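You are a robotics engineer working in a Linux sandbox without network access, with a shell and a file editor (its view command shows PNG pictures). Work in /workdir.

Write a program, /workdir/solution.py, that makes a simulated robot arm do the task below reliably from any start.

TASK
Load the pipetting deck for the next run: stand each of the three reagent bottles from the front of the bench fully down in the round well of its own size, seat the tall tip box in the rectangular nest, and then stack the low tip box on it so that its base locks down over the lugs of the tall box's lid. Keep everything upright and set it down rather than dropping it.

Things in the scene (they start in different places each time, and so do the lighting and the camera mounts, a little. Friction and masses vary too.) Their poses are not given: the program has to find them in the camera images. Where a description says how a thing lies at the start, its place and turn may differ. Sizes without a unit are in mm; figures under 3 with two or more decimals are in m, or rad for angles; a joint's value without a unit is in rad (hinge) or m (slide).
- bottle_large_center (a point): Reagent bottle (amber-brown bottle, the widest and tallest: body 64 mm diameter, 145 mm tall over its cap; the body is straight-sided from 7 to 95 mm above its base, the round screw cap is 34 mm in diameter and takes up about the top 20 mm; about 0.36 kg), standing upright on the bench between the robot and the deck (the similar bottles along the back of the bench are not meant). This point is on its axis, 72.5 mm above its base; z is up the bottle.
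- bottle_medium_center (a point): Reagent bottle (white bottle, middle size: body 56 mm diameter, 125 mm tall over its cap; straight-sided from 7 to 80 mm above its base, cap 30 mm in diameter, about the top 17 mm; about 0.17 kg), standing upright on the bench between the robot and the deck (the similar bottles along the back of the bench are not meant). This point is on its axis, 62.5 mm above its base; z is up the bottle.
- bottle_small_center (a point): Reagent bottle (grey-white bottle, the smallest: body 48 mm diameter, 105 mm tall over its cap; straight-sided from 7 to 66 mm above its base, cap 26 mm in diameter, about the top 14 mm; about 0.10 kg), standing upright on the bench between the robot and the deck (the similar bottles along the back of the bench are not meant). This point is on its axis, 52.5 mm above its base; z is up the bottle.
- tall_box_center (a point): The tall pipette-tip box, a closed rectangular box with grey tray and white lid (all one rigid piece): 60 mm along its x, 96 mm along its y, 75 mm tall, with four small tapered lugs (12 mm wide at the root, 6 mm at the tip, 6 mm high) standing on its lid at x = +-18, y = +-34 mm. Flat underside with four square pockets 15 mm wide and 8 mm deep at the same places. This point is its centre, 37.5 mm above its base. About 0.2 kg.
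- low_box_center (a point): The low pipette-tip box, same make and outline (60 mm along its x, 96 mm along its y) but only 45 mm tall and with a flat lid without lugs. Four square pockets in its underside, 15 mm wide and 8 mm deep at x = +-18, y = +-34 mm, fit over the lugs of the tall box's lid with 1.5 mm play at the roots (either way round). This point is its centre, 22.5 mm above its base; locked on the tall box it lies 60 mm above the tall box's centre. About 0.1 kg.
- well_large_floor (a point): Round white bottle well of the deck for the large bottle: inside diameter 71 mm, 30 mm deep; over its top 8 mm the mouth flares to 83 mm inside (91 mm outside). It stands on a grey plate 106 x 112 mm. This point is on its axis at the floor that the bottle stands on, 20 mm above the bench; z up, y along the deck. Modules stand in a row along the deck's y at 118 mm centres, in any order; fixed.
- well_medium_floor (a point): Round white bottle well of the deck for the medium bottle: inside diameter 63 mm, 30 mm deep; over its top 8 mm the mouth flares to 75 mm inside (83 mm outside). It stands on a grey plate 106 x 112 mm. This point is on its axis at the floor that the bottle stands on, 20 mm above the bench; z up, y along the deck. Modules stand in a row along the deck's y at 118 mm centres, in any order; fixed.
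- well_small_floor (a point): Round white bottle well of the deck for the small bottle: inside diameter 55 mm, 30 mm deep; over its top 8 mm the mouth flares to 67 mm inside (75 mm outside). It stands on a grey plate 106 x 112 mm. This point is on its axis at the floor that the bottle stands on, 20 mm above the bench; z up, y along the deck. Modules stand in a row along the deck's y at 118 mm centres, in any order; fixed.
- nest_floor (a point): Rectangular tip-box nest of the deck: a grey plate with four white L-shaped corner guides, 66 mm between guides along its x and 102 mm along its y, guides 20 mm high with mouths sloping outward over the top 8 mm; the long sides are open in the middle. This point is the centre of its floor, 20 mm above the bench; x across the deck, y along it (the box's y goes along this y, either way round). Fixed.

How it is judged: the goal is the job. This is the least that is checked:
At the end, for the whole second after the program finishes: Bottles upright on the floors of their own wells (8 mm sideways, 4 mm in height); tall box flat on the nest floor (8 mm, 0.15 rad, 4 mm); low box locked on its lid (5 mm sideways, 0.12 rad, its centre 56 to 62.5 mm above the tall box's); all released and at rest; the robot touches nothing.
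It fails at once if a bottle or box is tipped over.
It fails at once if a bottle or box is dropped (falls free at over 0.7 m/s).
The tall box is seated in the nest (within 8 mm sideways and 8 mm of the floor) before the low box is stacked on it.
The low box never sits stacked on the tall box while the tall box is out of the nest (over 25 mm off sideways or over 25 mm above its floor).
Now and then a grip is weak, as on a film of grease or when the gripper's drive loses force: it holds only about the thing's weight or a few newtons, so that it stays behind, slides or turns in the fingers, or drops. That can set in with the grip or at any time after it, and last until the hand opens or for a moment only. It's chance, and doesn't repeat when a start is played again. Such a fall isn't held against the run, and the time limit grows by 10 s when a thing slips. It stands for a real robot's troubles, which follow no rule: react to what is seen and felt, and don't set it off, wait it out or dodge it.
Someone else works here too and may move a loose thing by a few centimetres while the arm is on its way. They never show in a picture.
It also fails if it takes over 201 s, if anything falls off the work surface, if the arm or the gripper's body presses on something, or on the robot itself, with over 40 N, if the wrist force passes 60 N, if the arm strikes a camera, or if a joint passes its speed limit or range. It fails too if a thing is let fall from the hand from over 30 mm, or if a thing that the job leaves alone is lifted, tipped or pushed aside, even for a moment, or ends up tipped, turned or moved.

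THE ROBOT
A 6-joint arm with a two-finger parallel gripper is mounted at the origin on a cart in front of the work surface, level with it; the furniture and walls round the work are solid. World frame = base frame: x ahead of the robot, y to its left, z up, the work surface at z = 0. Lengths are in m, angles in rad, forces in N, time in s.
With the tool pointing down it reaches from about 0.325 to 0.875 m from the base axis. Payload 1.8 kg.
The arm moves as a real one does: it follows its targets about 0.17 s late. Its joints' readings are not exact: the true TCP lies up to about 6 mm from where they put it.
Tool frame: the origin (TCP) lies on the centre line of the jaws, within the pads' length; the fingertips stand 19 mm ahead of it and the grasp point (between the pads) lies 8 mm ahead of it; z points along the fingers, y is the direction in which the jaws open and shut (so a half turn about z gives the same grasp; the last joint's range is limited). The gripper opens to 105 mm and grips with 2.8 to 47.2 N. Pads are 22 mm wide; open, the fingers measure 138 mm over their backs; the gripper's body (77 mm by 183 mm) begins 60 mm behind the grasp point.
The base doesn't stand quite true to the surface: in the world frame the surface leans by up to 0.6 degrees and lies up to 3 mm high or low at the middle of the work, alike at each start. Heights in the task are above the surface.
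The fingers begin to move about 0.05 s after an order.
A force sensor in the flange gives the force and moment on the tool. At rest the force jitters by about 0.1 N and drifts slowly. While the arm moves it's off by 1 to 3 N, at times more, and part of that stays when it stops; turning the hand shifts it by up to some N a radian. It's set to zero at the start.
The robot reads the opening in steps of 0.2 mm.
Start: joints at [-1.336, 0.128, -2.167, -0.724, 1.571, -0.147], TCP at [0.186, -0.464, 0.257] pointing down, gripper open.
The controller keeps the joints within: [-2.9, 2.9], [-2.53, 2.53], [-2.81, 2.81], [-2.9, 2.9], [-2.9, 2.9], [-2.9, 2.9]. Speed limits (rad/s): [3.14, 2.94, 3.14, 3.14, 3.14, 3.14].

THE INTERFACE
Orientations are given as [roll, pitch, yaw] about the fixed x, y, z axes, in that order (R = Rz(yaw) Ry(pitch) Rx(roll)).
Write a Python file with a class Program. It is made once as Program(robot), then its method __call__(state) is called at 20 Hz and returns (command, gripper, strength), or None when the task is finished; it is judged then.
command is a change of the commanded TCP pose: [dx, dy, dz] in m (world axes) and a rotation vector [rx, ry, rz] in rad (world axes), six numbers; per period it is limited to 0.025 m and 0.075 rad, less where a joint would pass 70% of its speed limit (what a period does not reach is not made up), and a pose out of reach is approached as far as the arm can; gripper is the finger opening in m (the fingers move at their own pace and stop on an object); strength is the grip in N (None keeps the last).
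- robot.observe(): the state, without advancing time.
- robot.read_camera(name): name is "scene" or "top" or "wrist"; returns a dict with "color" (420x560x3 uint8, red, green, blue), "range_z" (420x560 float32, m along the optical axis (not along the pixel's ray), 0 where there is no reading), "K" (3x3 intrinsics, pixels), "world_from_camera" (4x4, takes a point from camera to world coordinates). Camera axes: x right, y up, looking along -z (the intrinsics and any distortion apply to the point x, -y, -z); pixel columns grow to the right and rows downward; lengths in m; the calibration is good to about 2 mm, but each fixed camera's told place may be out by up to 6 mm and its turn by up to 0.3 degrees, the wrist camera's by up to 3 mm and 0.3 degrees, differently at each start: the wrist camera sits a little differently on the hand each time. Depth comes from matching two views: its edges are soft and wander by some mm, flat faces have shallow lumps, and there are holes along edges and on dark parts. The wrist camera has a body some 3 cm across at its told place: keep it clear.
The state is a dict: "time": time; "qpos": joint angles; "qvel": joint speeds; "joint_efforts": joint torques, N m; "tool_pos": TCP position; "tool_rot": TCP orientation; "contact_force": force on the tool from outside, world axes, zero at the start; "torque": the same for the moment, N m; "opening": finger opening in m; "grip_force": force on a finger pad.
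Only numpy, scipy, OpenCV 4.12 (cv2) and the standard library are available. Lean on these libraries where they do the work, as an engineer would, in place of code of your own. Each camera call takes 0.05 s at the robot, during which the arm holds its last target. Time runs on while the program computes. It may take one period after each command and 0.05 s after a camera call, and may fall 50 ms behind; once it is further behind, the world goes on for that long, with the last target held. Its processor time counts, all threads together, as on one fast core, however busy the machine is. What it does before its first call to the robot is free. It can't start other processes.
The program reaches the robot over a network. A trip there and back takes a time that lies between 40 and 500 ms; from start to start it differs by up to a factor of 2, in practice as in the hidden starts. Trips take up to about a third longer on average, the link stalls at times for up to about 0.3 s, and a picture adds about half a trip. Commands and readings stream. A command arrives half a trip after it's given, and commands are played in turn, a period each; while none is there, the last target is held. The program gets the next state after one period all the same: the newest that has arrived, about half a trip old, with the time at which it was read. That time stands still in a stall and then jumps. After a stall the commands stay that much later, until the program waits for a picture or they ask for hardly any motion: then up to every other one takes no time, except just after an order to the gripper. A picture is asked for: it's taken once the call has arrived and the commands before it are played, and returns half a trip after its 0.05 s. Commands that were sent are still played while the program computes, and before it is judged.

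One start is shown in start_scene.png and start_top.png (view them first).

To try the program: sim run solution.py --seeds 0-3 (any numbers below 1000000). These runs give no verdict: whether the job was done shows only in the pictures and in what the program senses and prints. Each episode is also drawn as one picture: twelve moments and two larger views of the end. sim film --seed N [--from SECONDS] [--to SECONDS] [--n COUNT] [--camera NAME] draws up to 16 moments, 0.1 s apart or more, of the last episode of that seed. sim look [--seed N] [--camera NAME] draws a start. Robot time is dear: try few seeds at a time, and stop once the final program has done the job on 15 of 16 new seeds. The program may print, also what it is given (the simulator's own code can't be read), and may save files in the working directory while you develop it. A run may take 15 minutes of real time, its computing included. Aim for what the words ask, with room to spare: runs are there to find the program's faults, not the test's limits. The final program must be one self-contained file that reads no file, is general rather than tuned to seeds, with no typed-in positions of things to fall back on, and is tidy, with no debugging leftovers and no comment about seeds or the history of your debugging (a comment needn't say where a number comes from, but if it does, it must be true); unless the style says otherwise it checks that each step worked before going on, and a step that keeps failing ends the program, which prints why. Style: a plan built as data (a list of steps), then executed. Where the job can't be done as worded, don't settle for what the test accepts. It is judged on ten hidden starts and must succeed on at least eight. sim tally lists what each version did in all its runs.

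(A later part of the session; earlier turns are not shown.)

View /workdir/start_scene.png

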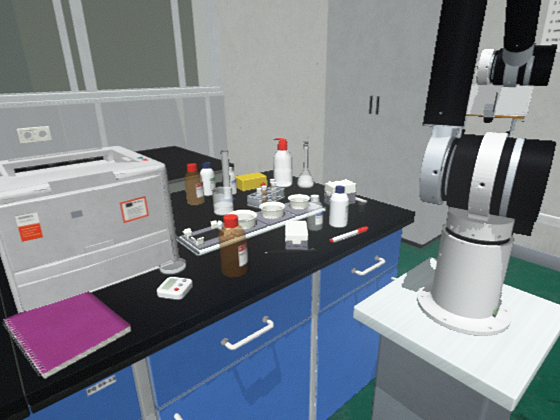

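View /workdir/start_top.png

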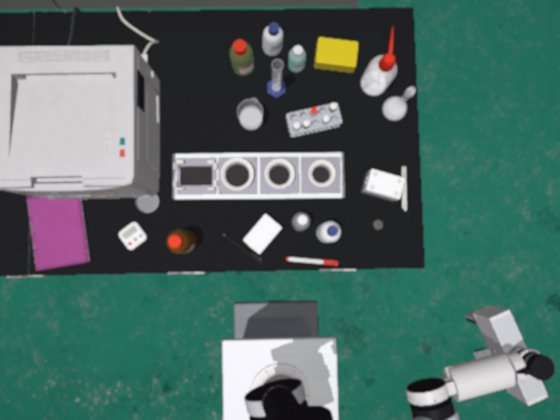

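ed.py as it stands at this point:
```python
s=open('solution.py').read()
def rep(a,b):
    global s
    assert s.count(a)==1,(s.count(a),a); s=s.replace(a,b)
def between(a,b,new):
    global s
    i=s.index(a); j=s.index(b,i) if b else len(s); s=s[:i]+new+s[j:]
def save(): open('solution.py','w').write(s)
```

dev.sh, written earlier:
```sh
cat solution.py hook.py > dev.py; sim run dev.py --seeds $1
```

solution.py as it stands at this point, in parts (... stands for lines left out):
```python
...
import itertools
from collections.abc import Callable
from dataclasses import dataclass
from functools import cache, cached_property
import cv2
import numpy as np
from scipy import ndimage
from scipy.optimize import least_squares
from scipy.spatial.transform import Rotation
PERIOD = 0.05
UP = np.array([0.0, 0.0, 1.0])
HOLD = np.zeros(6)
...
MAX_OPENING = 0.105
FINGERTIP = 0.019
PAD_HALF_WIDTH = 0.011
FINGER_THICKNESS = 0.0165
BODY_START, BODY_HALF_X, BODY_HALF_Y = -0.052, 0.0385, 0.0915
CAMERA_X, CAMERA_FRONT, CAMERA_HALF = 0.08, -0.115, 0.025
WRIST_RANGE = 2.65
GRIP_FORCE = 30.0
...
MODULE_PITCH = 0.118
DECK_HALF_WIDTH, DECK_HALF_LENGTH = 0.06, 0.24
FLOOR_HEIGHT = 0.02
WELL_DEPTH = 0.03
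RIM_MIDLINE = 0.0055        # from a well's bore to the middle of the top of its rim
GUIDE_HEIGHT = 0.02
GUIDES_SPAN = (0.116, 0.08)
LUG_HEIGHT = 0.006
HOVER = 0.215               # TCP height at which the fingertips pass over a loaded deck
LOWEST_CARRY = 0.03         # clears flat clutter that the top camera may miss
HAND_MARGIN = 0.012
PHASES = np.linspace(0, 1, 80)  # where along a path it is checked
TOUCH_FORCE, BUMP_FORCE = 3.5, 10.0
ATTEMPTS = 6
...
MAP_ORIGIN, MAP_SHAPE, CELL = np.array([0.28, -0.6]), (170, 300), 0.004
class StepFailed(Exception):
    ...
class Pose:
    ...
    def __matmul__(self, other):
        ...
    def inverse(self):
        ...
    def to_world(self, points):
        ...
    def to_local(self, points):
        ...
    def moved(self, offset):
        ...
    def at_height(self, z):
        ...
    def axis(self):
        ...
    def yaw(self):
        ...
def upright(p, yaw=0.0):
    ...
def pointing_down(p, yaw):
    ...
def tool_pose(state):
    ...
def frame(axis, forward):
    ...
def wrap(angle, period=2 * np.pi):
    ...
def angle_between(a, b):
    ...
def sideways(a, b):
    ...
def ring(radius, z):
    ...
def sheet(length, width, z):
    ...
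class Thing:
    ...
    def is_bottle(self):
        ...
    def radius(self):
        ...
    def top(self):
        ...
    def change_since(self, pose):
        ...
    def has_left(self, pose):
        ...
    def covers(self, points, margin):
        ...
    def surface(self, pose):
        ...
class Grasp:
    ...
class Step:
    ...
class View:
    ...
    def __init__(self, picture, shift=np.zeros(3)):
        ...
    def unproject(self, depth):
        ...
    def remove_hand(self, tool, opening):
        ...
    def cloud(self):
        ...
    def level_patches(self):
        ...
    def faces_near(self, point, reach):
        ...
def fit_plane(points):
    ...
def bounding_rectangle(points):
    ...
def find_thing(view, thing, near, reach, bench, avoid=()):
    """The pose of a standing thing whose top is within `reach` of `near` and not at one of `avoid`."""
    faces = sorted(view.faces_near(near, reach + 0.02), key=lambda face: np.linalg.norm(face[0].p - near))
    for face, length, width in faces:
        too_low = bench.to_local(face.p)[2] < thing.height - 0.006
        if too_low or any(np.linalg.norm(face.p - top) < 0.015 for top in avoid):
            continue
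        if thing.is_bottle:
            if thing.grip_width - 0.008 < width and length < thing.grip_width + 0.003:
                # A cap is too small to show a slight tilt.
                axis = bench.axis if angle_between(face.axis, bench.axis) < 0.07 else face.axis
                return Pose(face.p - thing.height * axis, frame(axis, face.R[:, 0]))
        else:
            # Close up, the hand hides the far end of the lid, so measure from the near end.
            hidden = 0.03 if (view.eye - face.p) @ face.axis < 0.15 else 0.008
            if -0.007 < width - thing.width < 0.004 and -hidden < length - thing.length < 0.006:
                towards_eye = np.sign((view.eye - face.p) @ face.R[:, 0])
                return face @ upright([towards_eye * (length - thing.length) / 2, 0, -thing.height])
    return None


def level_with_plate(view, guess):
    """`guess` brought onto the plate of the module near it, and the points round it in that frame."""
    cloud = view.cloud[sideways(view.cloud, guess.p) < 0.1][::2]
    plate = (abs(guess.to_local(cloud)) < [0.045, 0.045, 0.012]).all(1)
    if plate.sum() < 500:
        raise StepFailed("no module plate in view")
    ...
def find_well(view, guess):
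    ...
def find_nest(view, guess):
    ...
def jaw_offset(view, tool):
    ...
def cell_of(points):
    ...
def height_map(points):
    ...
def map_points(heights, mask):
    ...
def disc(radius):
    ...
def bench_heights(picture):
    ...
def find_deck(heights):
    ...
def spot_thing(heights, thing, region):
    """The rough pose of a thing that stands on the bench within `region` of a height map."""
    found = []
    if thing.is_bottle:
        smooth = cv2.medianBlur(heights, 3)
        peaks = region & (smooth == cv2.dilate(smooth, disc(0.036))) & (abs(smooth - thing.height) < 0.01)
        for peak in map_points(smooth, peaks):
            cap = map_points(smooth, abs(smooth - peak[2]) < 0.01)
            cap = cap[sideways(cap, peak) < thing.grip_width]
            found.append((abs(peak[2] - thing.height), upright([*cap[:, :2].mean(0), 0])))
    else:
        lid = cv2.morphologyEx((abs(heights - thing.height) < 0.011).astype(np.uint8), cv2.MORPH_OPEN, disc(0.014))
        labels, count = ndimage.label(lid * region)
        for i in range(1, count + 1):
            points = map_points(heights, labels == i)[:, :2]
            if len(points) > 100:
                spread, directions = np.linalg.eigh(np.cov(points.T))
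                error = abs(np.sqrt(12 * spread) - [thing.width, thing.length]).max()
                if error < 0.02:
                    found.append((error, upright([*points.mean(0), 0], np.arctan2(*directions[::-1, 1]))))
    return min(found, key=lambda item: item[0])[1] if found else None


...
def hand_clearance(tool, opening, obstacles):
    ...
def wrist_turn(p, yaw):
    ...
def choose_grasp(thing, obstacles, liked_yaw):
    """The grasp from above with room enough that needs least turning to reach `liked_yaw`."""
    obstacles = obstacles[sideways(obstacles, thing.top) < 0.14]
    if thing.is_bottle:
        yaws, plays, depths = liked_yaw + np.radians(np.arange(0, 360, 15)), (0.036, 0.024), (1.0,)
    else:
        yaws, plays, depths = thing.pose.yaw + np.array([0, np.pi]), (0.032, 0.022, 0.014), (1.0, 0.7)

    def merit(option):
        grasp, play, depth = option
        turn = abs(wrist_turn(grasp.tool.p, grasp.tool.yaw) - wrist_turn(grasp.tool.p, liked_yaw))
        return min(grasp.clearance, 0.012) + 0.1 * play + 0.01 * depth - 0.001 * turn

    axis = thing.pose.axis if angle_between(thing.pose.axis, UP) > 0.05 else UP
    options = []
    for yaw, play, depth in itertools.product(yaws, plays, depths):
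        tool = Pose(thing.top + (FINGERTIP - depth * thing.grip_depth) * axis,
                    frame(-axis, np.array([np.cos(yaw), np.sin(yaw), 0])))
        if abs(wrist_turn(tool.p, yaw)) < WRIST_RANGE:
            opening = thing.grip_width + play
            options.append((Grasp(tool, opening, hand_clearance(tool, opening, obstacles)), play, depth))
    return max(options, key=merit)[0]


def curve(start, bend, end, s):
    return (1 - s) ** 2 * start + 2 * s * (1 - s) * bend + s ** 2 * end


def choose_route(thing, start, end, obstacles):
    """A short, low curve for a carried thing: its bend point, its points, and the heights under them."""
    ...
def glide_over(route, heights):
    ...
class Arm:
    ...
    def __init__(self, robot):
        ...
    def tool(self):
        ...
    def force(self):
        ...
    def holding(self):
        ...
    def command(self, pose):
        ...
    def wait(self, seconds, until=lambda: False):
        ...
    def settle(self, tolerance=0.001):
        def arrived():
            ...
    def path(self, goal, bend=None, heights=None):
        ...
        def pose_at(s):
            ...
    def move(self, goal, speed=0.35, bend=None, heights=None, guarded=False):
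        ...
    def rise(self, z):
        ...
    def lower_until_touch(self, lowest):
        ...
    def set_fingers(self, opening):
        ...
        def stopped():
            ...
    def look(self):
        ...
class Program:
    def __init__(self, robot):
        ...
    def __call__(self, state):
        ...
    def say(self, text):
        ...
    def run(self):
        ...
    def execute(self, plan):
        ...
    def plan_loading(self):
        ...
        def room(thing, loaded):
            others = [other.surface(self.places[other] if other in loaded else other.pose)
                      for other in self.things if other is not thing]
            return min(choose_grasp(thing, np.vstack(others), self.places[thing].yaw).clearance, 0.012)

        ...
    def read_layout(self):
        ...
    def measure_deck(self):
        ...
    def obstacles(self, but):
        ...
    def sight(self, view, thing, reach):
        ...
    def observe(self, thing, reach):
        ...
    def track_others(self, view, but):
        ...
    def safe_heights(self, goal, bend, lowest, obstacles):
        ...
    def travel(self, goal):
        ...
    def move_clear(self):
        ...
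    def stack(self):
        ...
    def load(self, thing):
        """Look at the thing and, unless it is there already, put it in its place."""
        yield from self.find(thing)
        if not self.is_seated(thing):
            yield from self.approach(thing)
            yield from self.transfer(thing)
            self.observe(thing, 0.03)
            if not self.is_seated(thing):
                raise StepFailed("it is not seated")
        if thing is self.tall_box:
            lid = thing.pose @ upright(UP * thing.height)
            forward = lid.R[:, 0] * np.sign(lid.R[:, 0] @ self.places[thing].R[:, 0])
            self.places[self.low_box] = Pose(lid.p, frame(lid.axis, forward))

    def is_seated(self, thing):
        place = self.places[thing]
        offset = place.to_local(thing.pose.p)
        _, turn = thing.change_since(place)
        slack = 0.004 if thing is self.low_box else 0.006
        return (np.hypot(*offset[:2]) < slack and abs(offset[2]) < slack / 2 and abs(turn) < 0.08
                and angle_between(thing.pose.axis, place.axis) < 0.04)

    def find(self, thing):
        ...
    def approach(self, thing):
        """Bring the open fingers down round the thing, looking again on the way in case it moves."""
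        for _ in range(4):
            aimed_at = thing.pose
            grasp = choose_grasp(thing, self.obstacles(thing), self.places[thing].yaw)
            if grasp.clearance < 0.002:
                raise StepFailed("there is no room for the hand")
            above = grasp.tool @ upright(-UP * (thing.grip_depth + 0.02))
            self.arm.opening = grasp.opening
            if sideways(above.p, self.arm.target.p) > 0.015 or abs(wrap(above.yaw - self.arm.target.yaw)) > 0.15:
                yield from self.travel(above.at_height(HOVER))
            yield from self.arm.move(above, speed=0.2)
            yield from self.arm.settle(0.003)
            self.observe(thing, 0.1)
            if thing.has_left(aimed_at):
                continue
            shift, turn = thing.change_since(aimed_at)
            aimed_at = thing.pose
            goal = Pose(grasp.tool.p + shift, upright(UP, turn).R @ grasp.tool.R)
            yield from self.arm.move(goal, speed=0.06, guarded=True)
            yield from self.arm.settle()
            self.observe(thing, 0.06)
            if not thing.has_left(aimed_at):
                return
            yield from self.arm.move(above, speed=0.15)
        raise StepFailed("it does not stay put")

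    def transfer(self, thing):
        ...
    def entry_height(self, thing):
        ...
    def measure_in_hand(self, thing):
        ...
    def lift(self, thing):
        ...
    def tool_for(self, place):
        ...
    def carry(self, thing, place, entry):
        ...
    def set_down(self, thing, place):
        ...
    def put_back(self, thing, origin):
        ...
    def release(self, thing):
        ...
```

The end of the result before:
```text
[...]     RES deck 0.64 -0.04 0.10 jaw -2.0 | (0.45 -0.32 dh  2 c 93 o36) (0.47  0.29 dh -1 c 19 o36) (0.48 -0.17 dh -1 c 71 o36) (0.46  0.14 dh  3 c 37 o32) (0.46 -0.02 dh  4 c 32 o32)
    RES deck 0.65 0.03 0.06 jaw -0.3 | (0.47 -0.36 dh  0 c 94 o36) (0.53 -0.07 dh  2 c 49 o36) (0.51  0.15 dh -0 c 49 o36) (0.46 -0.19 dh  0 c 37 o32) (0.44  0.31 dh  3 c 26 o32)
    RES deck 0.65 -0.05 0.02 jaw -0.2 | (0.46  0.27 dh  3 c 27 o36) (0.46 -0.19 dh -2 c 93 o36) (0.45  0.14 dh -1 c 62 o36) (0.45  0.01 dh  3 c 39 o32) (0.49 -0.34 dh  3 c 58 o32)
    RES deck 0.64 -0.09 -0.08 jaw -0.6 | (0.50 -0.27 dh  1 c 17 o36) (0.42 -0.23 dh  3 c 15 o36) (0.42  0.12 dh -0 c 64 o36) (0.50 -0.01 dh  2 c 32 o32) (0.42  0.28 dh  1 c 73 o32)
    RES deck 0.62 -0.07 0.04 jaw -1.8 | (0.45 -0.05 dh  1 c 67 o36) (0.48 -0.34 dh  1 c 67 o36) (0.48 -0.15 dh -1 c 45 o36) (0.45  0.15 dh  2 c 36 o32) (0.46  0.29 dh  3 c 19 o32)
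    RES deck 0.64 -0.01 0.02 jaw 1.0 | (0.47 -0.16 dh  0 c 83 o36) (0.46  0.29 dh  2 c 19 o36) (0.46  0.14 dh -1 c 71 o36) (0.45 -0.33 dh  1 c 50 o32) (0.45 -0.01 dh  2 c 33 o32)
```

```bash
cd /workdir; rm pics/look_*; sim look --seed 26 --camera top; sim look --seed 26 --camera scene; sim look --seed 40 --camera top; python3 -c "
import cv2,glob,numpy as np
I=[cv2.imread(f) for f in sorted(glob.glob('pics/look_*'))]
cv2.imwrite('m.png',np.hstack([cv2.resize(i[100:320,60:280] if k!=1 else i[140:360,100:320],None,fx=3,fy=3) for k,i in enumerate(I)]))"
```

View /workdir/m.png

```text
picture: /workdir/pics/look_8.png
picture: /workdir/pics/look_9.png
picture: /workdir/pics/look_10.png
```

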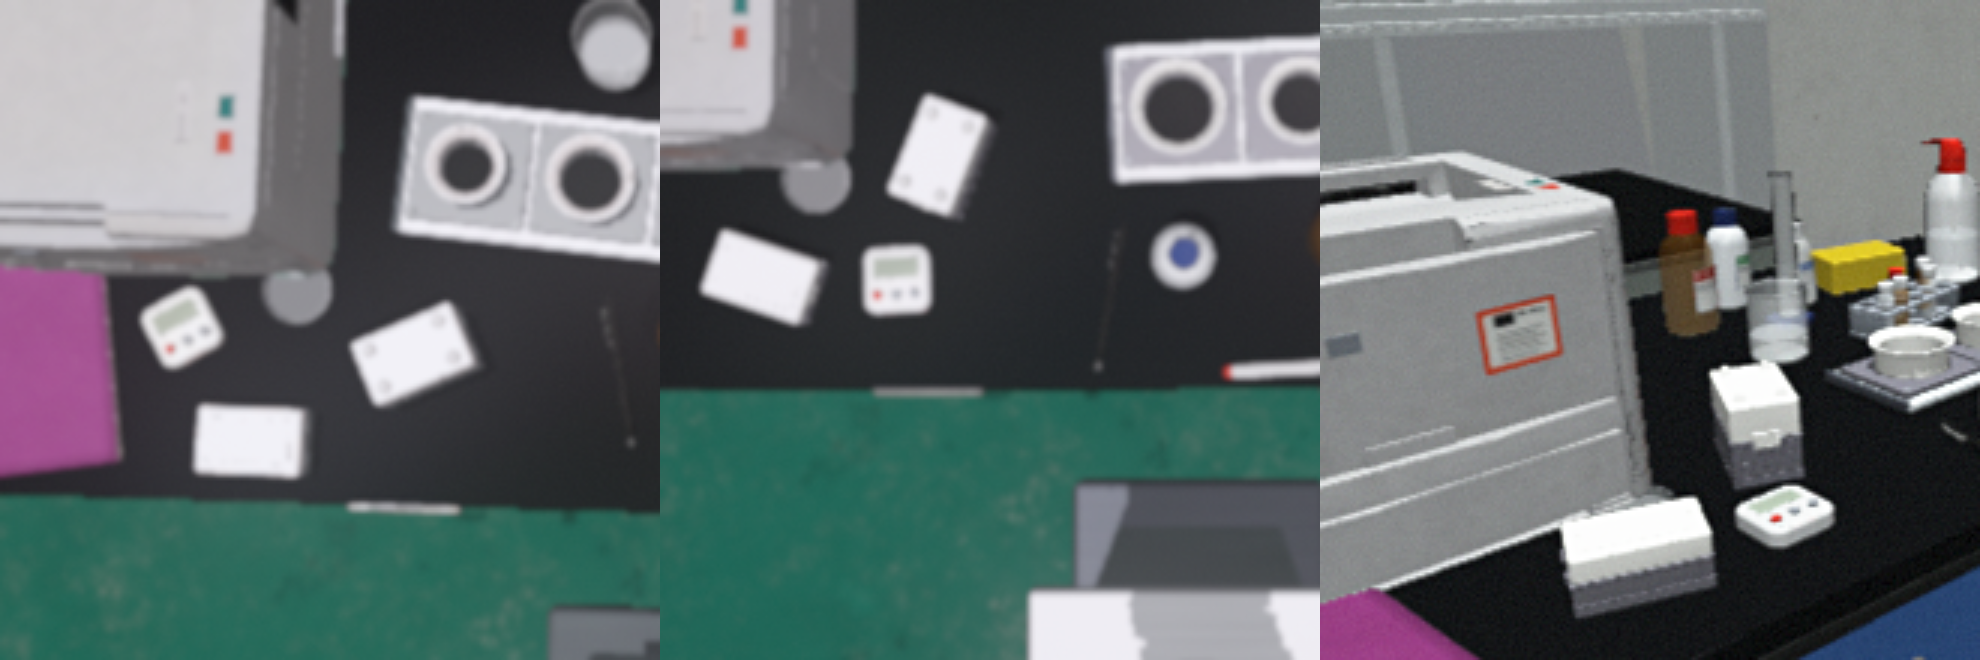

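```bash
cd /workdir; python3 - <<'E'
from ed import *
between("    if thing.is_bottle:\n        yaws, plays","def curve(",'''    if thing.is_bottle:
        choices = liked_yaw + np.radians(np.arange(0, 360, 15)), (0.036, 0.024), (1.0,), (0.0,)
    else:
        choices = thing.pose.yaw + np.array([0, np.pi]), (0.032, 0.022, 0.014), (1.0, 0.7), (0.0, 0.022, -0.022)
    axis = thing.pose.axis if angle_between(thing.pose.axis, UP) > 0.05 else UP
    options = []
    for yaw, play, depth, off_centre in itertools.product(*choices):
        tool = Pose(thing.top + (FINGERTIP - depth * thing.grip_depth) * axis + off_centre * thing.pose.R[:, 0],
                    frame(-axis, np.array([np.cos(yaw), np.sin(yaw), 0])))
        wrist = wrist_turn(tool.p, yaw)
        if abs(wrist) < WRIST_RANGE:
            opening = thing.grip_width + play
            clearance = hand_clearance(tool, opening, obstacles)
            merit = (min(clearance, HAND_MARGIN) + 0.1 * play + 0.01 * depth - 0.1 * abs(off_centre)
                     - 0.001 * abs(wrist - wrist_turn(tool.p, liked_yaw)))
            options.append((merit, Grasp(tool, opening, clearance)))
    return max(options, key=lambda option: option[0])[1]


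''')
rep("obstacles[sideways(obstacles, thing.top) < 0.14]","obstacles[sideways(obstacles, thing.top) < 0.15]")
rep("hidden = 0.03 if","hidden = 0.038 if")
rep(".clearance, 0.012)",".clearance, HAND_MARGIN)")
rep("if sideways(above.p, self.arm.target.p) > 0.015 or","if sideways(above.p, self.arm.target.p) > 0.006 or")
save()
E
cat >> hook.py <<'E'
_cg=choose_grasp
class Program(Program):
    def transfer(s,t):
        print('      grasp',t.name,'clear %.1f'%(1000*hand_clearance(s.arm.tool,s.arm.opening,s.obstacles(t))),'off',t.pose.to_local(s.arm.tool.p)*1000)
        yield from super().transfer(t)
E
rm -rf d/r_*; sh dev.sh 26
```

```text
seed 26: ran (118.33 s, 3.83 s of it while the program computed)
  peaks (forces smoothed over 0.04 s; joint_speed as a share of its limit): {'wrist_N': 13.65, 'joint_speed': 0.27}
  printed:
       0.0 s  read the layout: done
       8.6 s  measure the deck: done
          grasp large bottle clear 75.1 off [ -1.   -0.2 144.2]
          16.4 hand top [-1.5  0.  -0.1] pitch 0.014 F [ 0.3  0.6 -3.3] open 32.0 grip 29.8 off [ 147.3 -131.1  -11.3]
          19.4 hand top [-1.1  0.2 -0.8] pitch 0.015 F [-0.3  0.1 -3.3] open 32.0 grip 29.8 off [ 0.4 -0.1 57.6]
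          23.4 hand top [-1.  -0.  -0.8] pitch 0.016 F [-4.4  0.7 10.9] open 32.0 grip 30.6 off [0.7 2.4 0. ]
          seat large bottle [ 0.5  1.2 -0.1] yaw 0.000 tilt 0.000 True
      25.1 s  seat the large bottle: done
          grasp medium bottle clear 34.7 off [ -0.6  -0.2 127.7]
          34.2 hand top [-0.7  0.   3.4] pitch 0.015 F [-0.2 -0.4 -2.2] open 27.5 grip 30.0 off [-117.1 -143.   -13.2]
          37.4 hand top [-0.4  0.   2.5] pitch 0.015 F [-0.1 -0.4 -2.4] open 27.5 grip 30.0 off [ 0.4  0.1 54.7]
          41.2 hand top [-0.6 -0.   2.6] pitch 0.017 F [-3.3  0.3 10.7] open 27.5 grip 30.1 off [1.2 2.1 0.3]
          seat medium bottle [0.8 1.3 0.1] yaw 0.000 tilt 0.000 True
      43.0 s  seat the medium bottle: done
          grasp small bottle clear 55.4 off [ -0.8  -0.4 110.1]
          51.8 hand top [-0.8  0.   5.1] pitch 0.012 F [ 0.3 -0.2 -1.1] open 23.9 grip 30.0 off [ -44.4 -143.9  -11.9]
          54.3 hand top [-0.2 -0.2  4.8] pitch 0.015 F [ 0.1 -0.2 -1.3] open 23.9 grip 30.0 off [ 0.8  0.2 51.1]
          57.9 hand top [-0.9 -0.1  5.1] pitch 0.018 F [-3.9  0.2 10.2] open 23.9 grip 30.1 off [0.9 1.3 0.2]
          seat small bottle [ 0.4  0.5 -0. ] yaw 0.000 tilt 0.000 True
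      59.6 s  seat the small bottle: done
          grasp tall box clear 7.2 off [ 0.3  0.6 67.9]
          69.8 hand top [ 0.3 -0.  -7.1] pitch 0.009 F [-0.2  0.7 -2. ] open 59.9 grip 30.0 off [-456.9  -40.2  -14.3]
          77.0 hand top [ 0.1  0.2 -7.1] pitch 0.008 F [-0.   0.1 -2. ] open 59.9 grip 30.0 off [-0.2 -0.1 62.3]
          80.9 hand top [ 0.1  0.1 -7. ] pitch 0.014 F [-4.1  1.9 12.4] open 59.9 grip 30.0 off [0.7 1.  0.7]
          seat tall box [0.5 1.2 0.3] yaw 0.005 tilt 0.002 True
      82.6 s  seat the tall box: done
          grasp low box clear 10.6 off [-22.6  -0.1  40.1]
          95.7 hand top [-22.1  -0.1  -5.2] pitch 0.011 F [ 0.2 -0.1 -1.5] open 59.9 grip 30.0 off [-635.2 -139.   -89.1]
          104.4 hand top [-22.3  -0.2  -5.1] pitch 0.011 F [-0.  -0.4 -1.3] open 59.9 grip 30.0 off [ 0.   0.1 35.7]
          107.6 hand top [-22.5  -0.1  -5.3] pitch 0.019 F [-3.4  1.9 11.6] open 59.9 grip 30.0 off [0.5 1.3 0.5]
          seat low box [0.1 1.2 0.3] yaw 0.007 tilt 0.001 True
     109.5 s  stack the low box: done
          seat small bottle [ 0.4  0.9 -0.2] yaw 0.000 tilt 0.000 True
     111.2 s  confirm the small bottle: done
          seat low box [-0.1  1.4  0.1] yaw 0.002 tilt 0.001 True
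     112.7 s  confirm the low box: done
          seat medium bottle [0.4 1.4 0. ] yaw 0.000 tilt 0.000 True
     114.3 s  confirm the medium bottle: done
          seat large bottle [ 0.3  1.7 -0.2] yaw 0.000 tilt 0.000 True
     115.8 s  confirm the large bottle: done
     116.9 s  move clear: done
     116.9 s  the deck is loaded
    /workdir/d/r_6180_-1540
seed 26 drawn, picture: /workdir/pics/film_54_26.png
1 run
```

```bash
cd /workdir; awk 'length>120' solution.py; md5sum solution.py; for r in 100-103 104-107; do sim run solution.py --seeds $r | tee -a val.txt | grep -vE ": done$|printed:"; done
```

```text
2e35647d932078ac7e2336db8756c004  solution.py
seed 100: ran (108.2 s, 2.38 s of it while the program computed)
  peaks (forces smoothed over 0.04 s; joint_speed as a share of its limit): {'wrist_N': 13.41, 'joint_speed': 0.3}
     106.8 s  the deck is loaded
seed 101: ran (129.59 s, 5.42 s of it while the program computed)
  peaks (forces smoothed over 0.04 s; joint_speed as a share of its limit): {'wrist_N': 16.14, 'joint_speed': 0.28}
      18.9 s  seat the large bottle: try 1 failed, it slides in the fingers
     128.2 s  the deck is loaded
seed 102: ran (120.3 s, 3.85 s of it while the program computed)
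  peaks (forces smoothed over 0.04 s; joint_speed as a share of its limit): {'wrist_N': 13.59, 'joint_speed': 0.34}; upsets: ['bottle_large was moved 26 mm at 10.6 s']
      22.0 s  seat the large bottle: try 1 failed, it slides in the fingers
     118.8 s  the deck is loaded
seed 103: ran (112.04 s, 4.51 s of it while the program computed)
  peaks (forces smoothed over 0.04 s; joint_speed as a share of its limit): {'wrist_N': 12.33, 'joint_speed': 0.29}; upsets: ['bottle_large was moved 18 mm at 6.9 s']
     110.6 s  the deck is loaded
seed 100 drawn, picture: /workdir/pics/film_58_100.png
seed 101 drawn, picture: /workdir/pics/film_58_101.png
seed 102 drawn, picture: /workdir/pics/film_58_102.png
seed 103 drawn, picture: /workdir/pics/film_58_103.png
4 run
seed 104: ran (113.13 s, 4.67 s of it while the program computed)
  peaks (forces smoothed over 0.04 s; joint_speed as a share of its limit): {'wrist_N': 13.88, 'joint_speed': 0.31}
     111.7 s  the deck is loaded
seed 105: ran (111.55 s, 4.24 s of it while the program computed)
  peaks (forces smoothed over 0.04 s; joint_speed as a share of its limit): {'wrist_N': 13.25, 'joint_speed': 0.3}; upsets: ['bottle_large was moved 29 mm at 11.3 s']
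     110.1 s  the deck is loaded
seed 106: ran (131.33 s, 4.69 s of it while the program computed)
  peaks (forces smoothed over 0.04 s; joint_speed as a share of its limit): {'wrist_N': 13.61, 'joint_speed': 0.54}
      97.6 s  stack the low box: try 1 failed, it slides in the fingers
     129.9 s  the deck is loaded
seed 107: ran (117.37 s, 4.88 s of it while the program computed)
  peaks (forces smoothed over 0.04 s; joint_speed as a share of its limit): {'wrist_N': 13.98, 'joint_speed': 0.27}
     115.9 s  the deck is loaded
seed 104 drawn, picture: /workdir/pics/film_62_104.png
seed 105 drawn, picture: /workdir/pics/film_62_105.png
seed 106 drawn, picture: /workdir/pics/film_62_106.png
seed 107 drawn, picture: /workdir/pics/film_62_107.png
4 run
```

```bash
cd /workdir; for r in 108-111 112-115; do sim run solution.py --seeds $r | tee -a val.txt | grep -vE ": done$|printed:|drawn"; done
python3 -c "
import cv2,glob,numpy as np
T=[]
for s in range(100,116):
    i=cv2.imread(sorted(glob.glob(f'pics/film_*_{s}.png'))[-1]); t=np.hstack([i[675:1125,150:450],i[745:965,780:1060].repeat(2,0).repeat(2,1)[:450].copy() if 0 else cv2.resize(i[745:970,780:1060],(560,450))])
    cv2.putText(t,str(s),(5,25),0,.9,(0,255,255),2); T.append(cv2.resize(t,None,fx=.58,fy=.58,interpolation=cv2.INTER_AREA))
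cv2.imwrite('m.png',np.vstack([np.hstack(T[k:k+4]) for k in range(0,16,4)]))"
```

View /workdir/m.png

```text
seed 108: ran (128.18 s, 3.37 s of it while the program computed)
  peaks (forces smoothed over 0.04 s; joint_speed as a share of its limit): {'wrist_N': 11.17, 'joint_speed': 0.33}; upsets: ['bottle_large was moved 27 mm at 9.6 s']
      61.6 s  seat the small bottle: try 1 failed, it is not seated
     126.8 s  the deck is loaded
seed 109: ran (104.69 s, 1.51 s of it while the program computed)
  peaks (forces smoothed over 0.04 s; joint_speed as a share of its limit): {'wrist_N': 11.84, 'joint_speed': 0.34}
     103.2 s  the deck is loaded
seed 110: ran (113.7 s, 2.25 s of it while the program computed)
  peaks (forces smoothed over 0.04 s; joint_speed as a share of its limit): {'wrist_N': 15.85, 'joint_speed': 0.31}
     112.2 s  the deck is loaded
seed 111: ran (121.38 s, 2.73 s of it while the program computed)
  peaks (forces smoothed over 0.04 s; joint_speed as a share of its limit): {'wrist_N': 17.75, 'joint_speed': 0.31}
      18.5 s  seat the large bottle: try 1 failed, it slides in the fingers
     119.9 s  the deck is loaded
4 run
seed 112: ran (114.77 s, 2.5 s of it while the program computed)
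  peaks (forces smoothed over 0.04 s; joint_speed as a share of its limit): {'wrist_N': 12.95, 'joint_speed': 0.41}
     113.3 s  the deck is loaded
seed 113: ran (131.76 s, 2.79 s of it while the program computed)
  peaks (forces smoothed over 0.04 s; joint_speed as a share of its limit): {'wrist_N': 12.41, 'joint_speed': 0.47}
      39.0 s  seat the medium bottle: try 1 failed, it slides in the fingers
      86.9 s  seat the tall box: try 1 failed, it slides in the fingers
     130.3 s  the deck is loaded
seed 114: ran (128.32 s, 3.09 s of it while the program computed)
  peaks (forces smoothed over 0.04 s; joint_speed as a share of its limit): {'wrist_N': 15.06, 'joint_speed': 0.51}
      64.0 s  seat the small bottle: try 1 failed, it is not seated
     126.8 s  the deck is loaded
seed 115: ran (126.66 s, 2.8 s of it while the program computed)
  peaks (forces smoothed over 0.04 s; joint_speed as a share of its limit): {'wrist_N': 12.35, 'joint_speed': 0.28}
      45.2 s  seat the medium bottle: try 1 failed, it is not seated
     125.2 s  the deck is loaded
4 run
```

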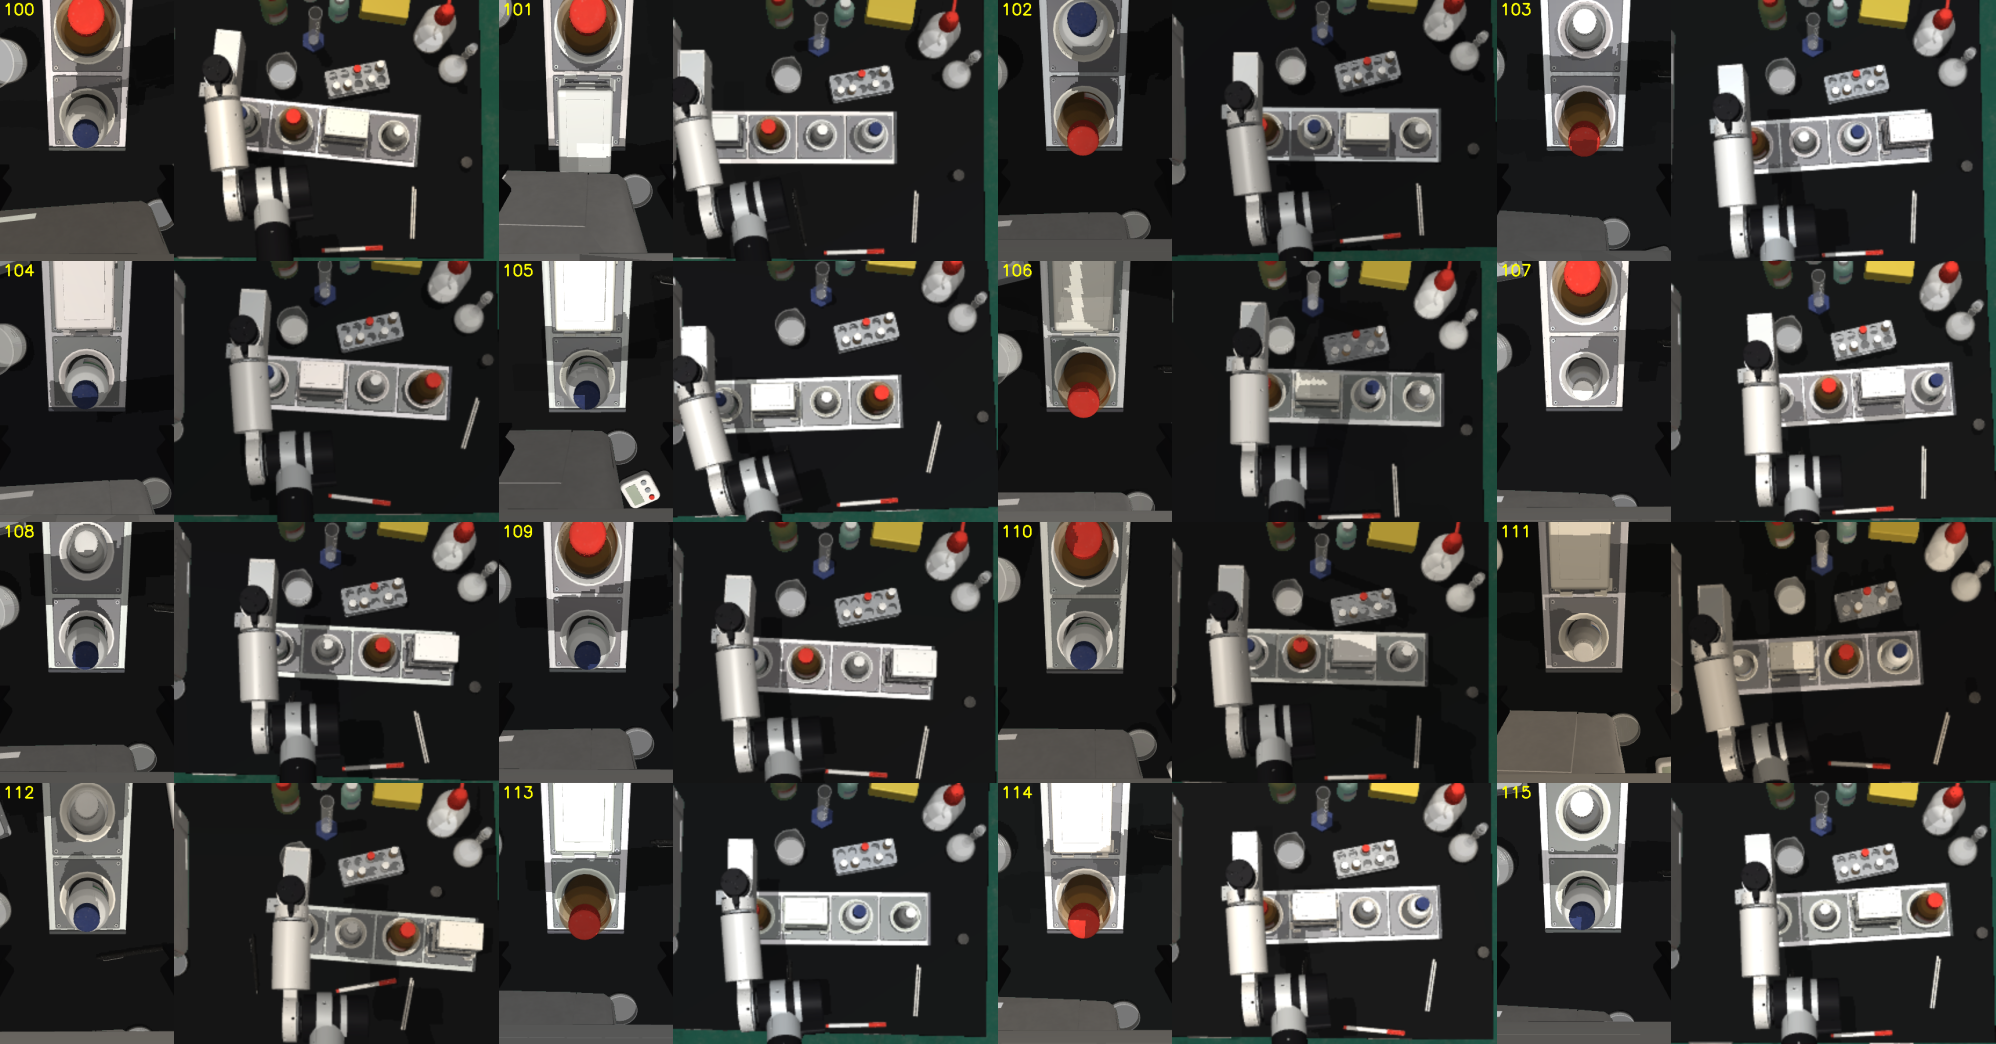

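```bash
cd /workdir; grep -A12 -E "^seed (108|114|115): " val.txt | grep -E "seed|bottle"; sim film --seed 112 --from 0 --to 114 --n 4 --camera top; sim film --seed 114 --from 60 --to 78 --n 16 --camera wrist; ls -t pics | head -2
python3 - <<'E'
import cv2,glob,os,numpy as np
f=sorted(glob.glob('pics/part_*'),key=os.path.getmtime)[-2:]
a,b=[cv2.imread(x) for x in f]; cv2.imwrite('m.png',np.vstack([cv2.resize(a,(b.shape[1],a.shape[0]*b.shape[1]//a.shape[1])),b]))
E
```

View /workdir/m.png

```text
seed 108: ran (128.18 s, 3.37 s of it while the program computed)
  peaks (forces smoothed over 0.04 s; joint_speed as a share of its limit): {'wrist_N': 11.17, 'joint_speed': 0.33}; upsets: ['bottle_large was moved 27 mm at 9.6 s']
      25.6 s  seat the large bottle: done
      44.7 s  seat the medium bottle: done
      61.6 s  seat the small bottle: try 1 failed, it is not seated
      63.0 s  seat the small bottle: done
     109.0 s  confirm the large bottle: done
seed 114: ran (128.32 s, 3.09 s of it while the program computed)
      26.9 s  seat the large bottle: done
      46.0 s  seat the medium bottle: done
      64.0 s  seat the small bottle: try 1 failed, it is not seated
      65.6 s  seat the small bottle: done
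     108.1 s  confirm the medium bottle: done
     122.0 s  confirm the small bottle: done
seed 115: ran (126.66 s, 2.8 s of it while the program computed)
      26.3 s  seat the large bottle: done
      45.2 s  seat the medium bottle: try 1 failed, it is not seated
      60.2 s  seat the medium bottle: done
      77.8 s  seat the small bottle: done
     119.4 s  confirm the large bottle: done
picture: /workdir/pics/part_4_112.png
picture: /workdir/pics/part_5_114.png
part_5_114.png
part_4_112.png
```

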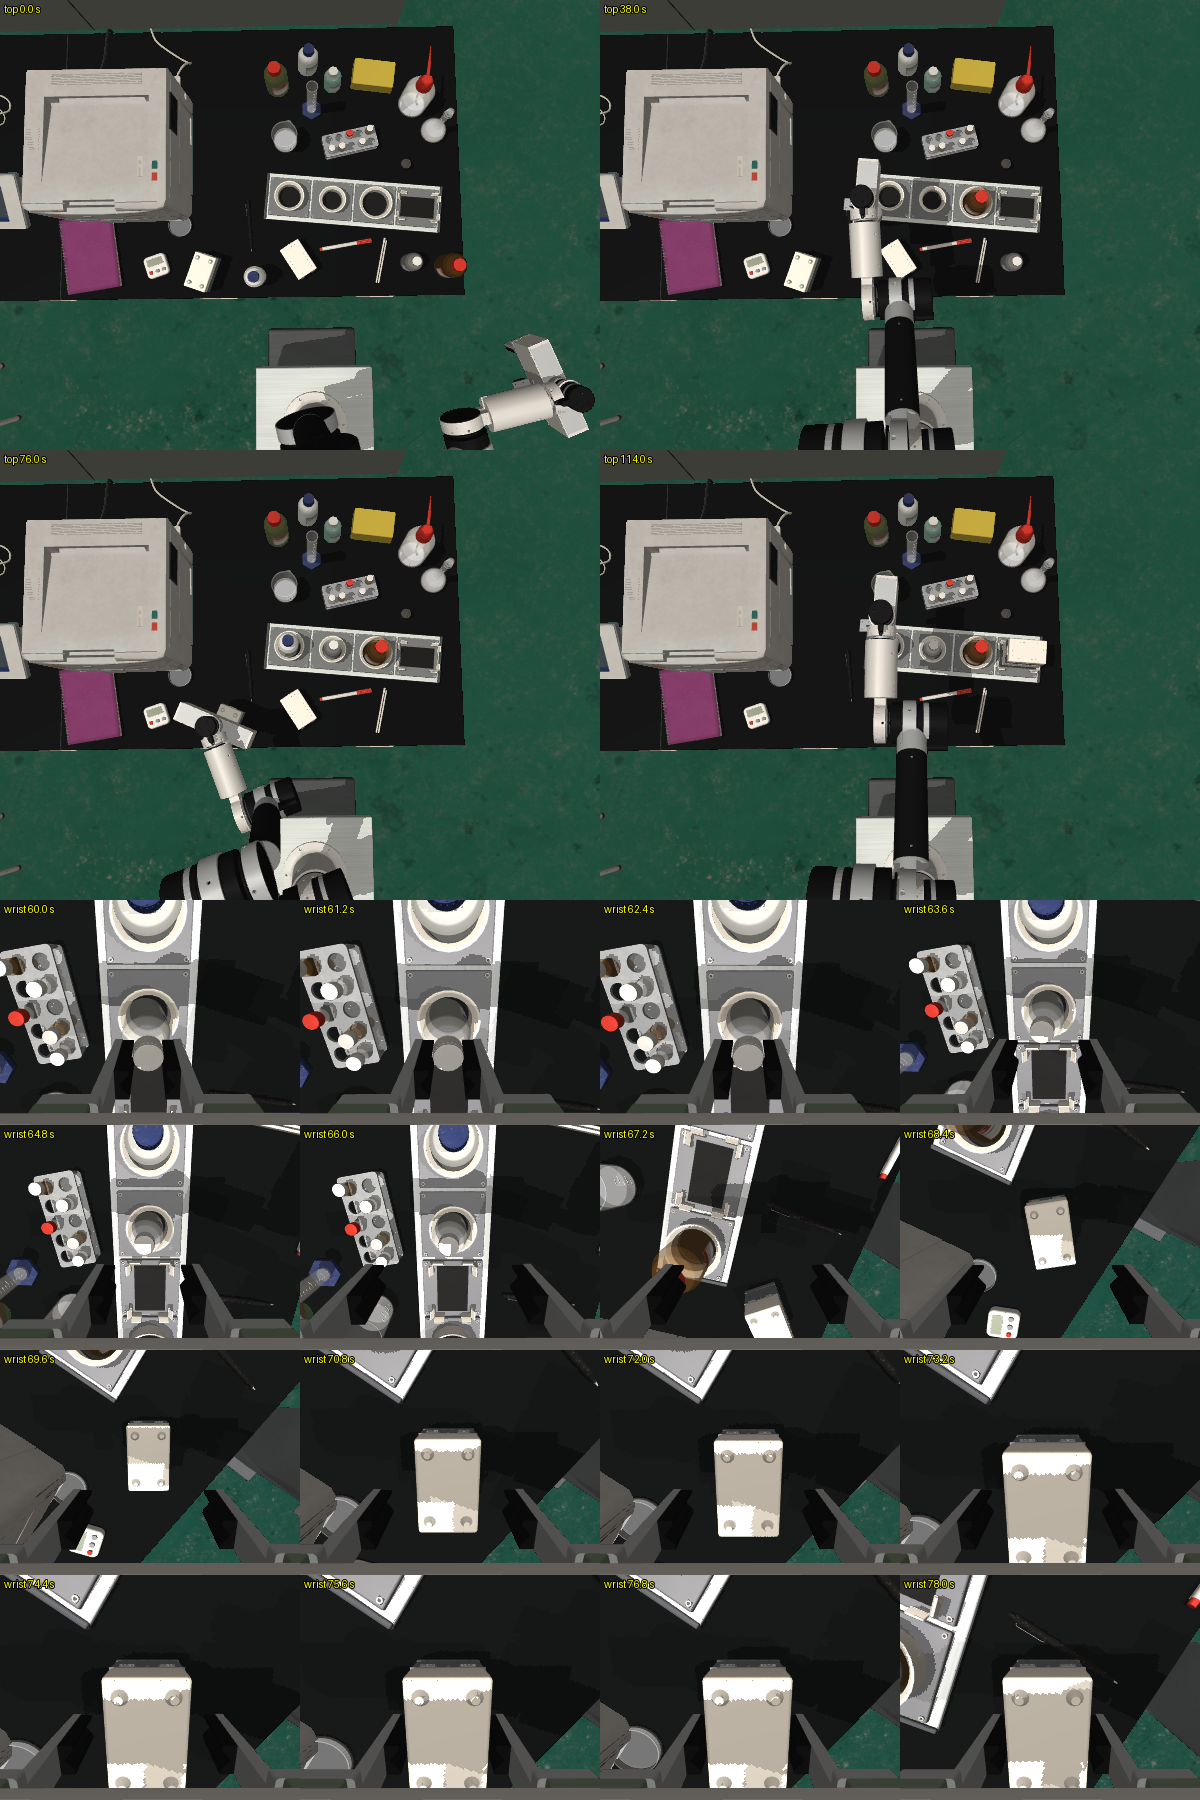

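```bash
cd /workdir; rm -rf d/r_*; sh dev.sh 114-115 | grep -E "seat|seed|confirm|/d/"; cat > t6.py <<'E'
import pickle,glob,numpy as np,solution as S
for d in sorted(glob.glob('d/r_*')):
  A=[]
  for f in sorted(glob.glob(d+'/0*'))[6:]:
    n,im,st=pickle.load(open(f,'rb'))
    if n!='wrist': continue
    tool=S.tool_pose(st); v=S.View(im); v.remove_hand(tool,st['opening'])
    for p,l,w in v.faces_near(tool.p,.02):
        if l<.037 and p.p[2]>.095: A.append('%.0f:%.3f'%(w*1000,S.angle_between(p.axis,np.array([.003,-.01,1]))))
  print(d,*A)
E
python3 t6.py
```

```text
seed 114: ran (111.82 s, 2.15 s of it while the program computed)
          seat large bottle [ 0.4  1.4 -0.1] yaw 0.000 tilt 0.000 True
      26.2 s  seat the large bottle: done
          seat medium bottle [1.2 1.6 0.2] yaw 0.000 tilt 0.000 True
      44.8 s  seat the medium bottle: done
          seat small bottle [-0.   1.7  0.1] yaw 0.000 tilt 0.000 True
      62.8 s  seat the small bottle: done
          seat tall box [0.4 1.4 0.4] yaw -0.005 tilt 0.002 True
      82.4 s  seat the tall box: done
          seat low box [0.3 1.6 0.2] yaw 0.002 tilt 0.001 True
          seat medium bottle [0.9 1.6 0. ] yaw 0.000 tilt 0.000 True
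     104.3 s  confirm the medium bottle: done
          seat small bottle [ 0.1  1.1 -0.1] yaw 0.000 tilt 0.000 True
     106.0 s  confirm the small bottle: done
          seat low box [0.3 1.8 0.1] yaw 0.004 tilt 0.002 True
     107.7 s  confirm the low box: done
          seat large bottle [ 0.6  1.6 -0.1] yaw 0.000 tilt 0.000 True
     109.4 s  confirm the large bottle: done
    /workdir/d/r_6300_-500
seed 115: ran (112.94 s, 2.61 s of it while the program computed)
          seat large bottle [ 1.2 -0.7 -0.6] yaw 0.000 tilt 0.000 True
      25.5 s  seat the large bottle: done
          seat medium bottle [ 1.6  1.2 -0.4] yaw 0.000 tilt 0.000 True
      45.4 s  seat the medium bottle: done
          seat small bottle [ 1.   0.6 -0.5] yaw 0.000 tilt 0.000 True
      63.7 s  seat the small bottle: done
          seat tall box [ 0.3  0.  -0.1] yaw -0.003 tilt 0.002 True
      85.0 s  seat the tall box: done
          seat low box [0.3 0.1 0.2] yaw 0.001 tilt 0.002 True
          seat large bottle [ 1.  -1.  -0.5] yaw 0.000 tilt 0.000 True
     105.8 s  confirm the large bottle: done
          seat low box [0.8 0.3 0.2] yaw 0.004 tilt 0.003 True
     107.3 s  confirm the low box: done
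          seat small bottle [ 1.   1.  -0.4] yaw 0.000 tilt 0.000 True
     108.8 s  confirm the small bottle: done
          seat medium bottle [ 1.5  1.2 -0.3] yaw 0.000 tilt 0.000 True
     110.5 s  confirm the medium bottle: done
    /workdir/d/r_6460_-740
seed 114 drawn, picture: /workdir/pics/film_72_114.png
seed 115 drawn, picture: /workdir/pics/film_72_115.png
d/r_6300_-500 30:0.027 31:0.016 31:0.027 30:0.027 29:0.023 29:0.020 31:0.017 26:0.024 27:0.027 27:0.026 26:0.022 26:0.021 26:0.032 27:0.026 22:0.018 23:0.035 23:0.030 22:0.026 22:0.024 22:0.026 23:0.021 26:0.033 22:0.016 31:0.021
d/r_6460_-740 30:0.021 30:0.024 31:0.017 30:0.028 30:0.021 30:0.025 30:0.030 26:0.028 26:0.020 27:0.025 26:0.024 26:0.025 25:0.026 27:0.029 22:0.039 22:0.044 22:0.037 22:0.028 22:0.033 22:0.036 22:0.041 30:0.026 22:0.042 26:0.030
```

```bash
cd /workdir; python3 - <<'E'
from ed import *
rep("angle_between(face.axis, bench.axis) < 0.07","angle_between(face.axis, bench.axis) < 0.16")
rep('''                raise StepFailed("it is not seated")
''','''                place = self.places[thing]
                raise StepFailed(f"it is not seated: {np.round(1000 * place.to_local(thing.pose.p), 1)} mm off, "
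                                 f"tilted {angle_between(thing.pose.axis, place.axis):.2f} rad")
''')
save()
E
awk 'length>120' solution.py; md5sum solution.py; rm -f val.txt; for r in 200-203 204-207; do sim run solution.py --seeds $r | tee -a val.txt | grep -vE ": done$|printed:|drawn"; done
```

```text
b3b6c8d8ba68473b65895602a8848dfc  solution.py
seed 200: ran (118.52 s, 3.55 s of it while the program computed)
  peaks (forces smoothed over 0.04 s; joint_speed as a share of its limit): {'wrist_N': 14.58, 'joint_speed': 0.4}
     117.0 s  the deck is loaded
seed 201: ran (106.11 s, 3.28 s of it while the program computed)
  peaks (forces smoothed over 0.04 s; joint_speed as a share of its limit): {'wrist_N': 13.59, 'joint_speed': 0.31}
     104.7 s  the deck is loaded
seed 202: ran (106.56 s, 2.97 s of it while the program computed)
  peaks (forces smoothed over 0.04 s; joint_speed as a share of its limit): {'wrist_N': 11.61, 'joint_speed': 0.35}
     105.1 s  the deck is loaded
seed 203: ran (114.62 s, 1.69 s of it while the program computed)
  peaks (forces smoothed over 0.04 s; joint_speed as a share of its limit): {'wrist_N': 15.9, 'joint_speed': 0.52}; upsets: ['bottle_large was moved 23 mm at 12.9 s']
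     113.2 s  the deck is loaded
4 run
seed 204: ran (105.88 s, 3.09 s of it while the program computed)
  peaks (forces smoothed over 0.04 s; joint_speed as a share of its limit): {'wrist_N': 13.45, 'joint_speed': 0.3}
     104.4 s  the deck is loaded
seed 205: ran (189.24 s, 3.85 s of it while the program computed)
  peaks (forces smoothed over 0.04 s; joint_speed as a share of its limit): {'wrist_N': 36.3, 'joint_speed': 0.45}; upsets: ['bottle_large was moved 21 mm at 10.3 s']
      92.7 s  seat the tall box: try 1 failed, the hand met something on the way down
     101.5 s  seat the tall box: try 2 failed, it slides in the fingers
     130.4 s  seat the tall box: try 3 failed, the hand met something on the way down
     148.6 s  the tall box stopped 9.2 mm short
     153.0 s  the tall box stopped 13.7 mm short
     156.2 s  the tall box stopped 11.7 mm short
     187.8 s  the deck is loaded
seed 206: ran (113.87 s, 2.82 s of it while the program computed)
  peaks (forces smoothed over 0.04 s; joint_speed as a share of its limit): {'wrist_N': 16.02, 'joint_speed': 0.32}; upsets: ['bottle_large was moved 22 mm at 12.6 s']
     112.4 s  the deck is loaded
seed 207: ran (128.16 s, 1.71 s of it while the program computed)
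  peaks (forces smoothed over 0.04 s; joint_speed as a share of its limit): {'wrist_N': 13.41, 'joint_speed': 0.34}; upsets: ['bottle_large was moved 16 mm at 5.2 s']
      56.6 s  seat the small bottle: try 1 failed, it slides in the fingers
     126.7 s  the deck is loaded
4 run
```

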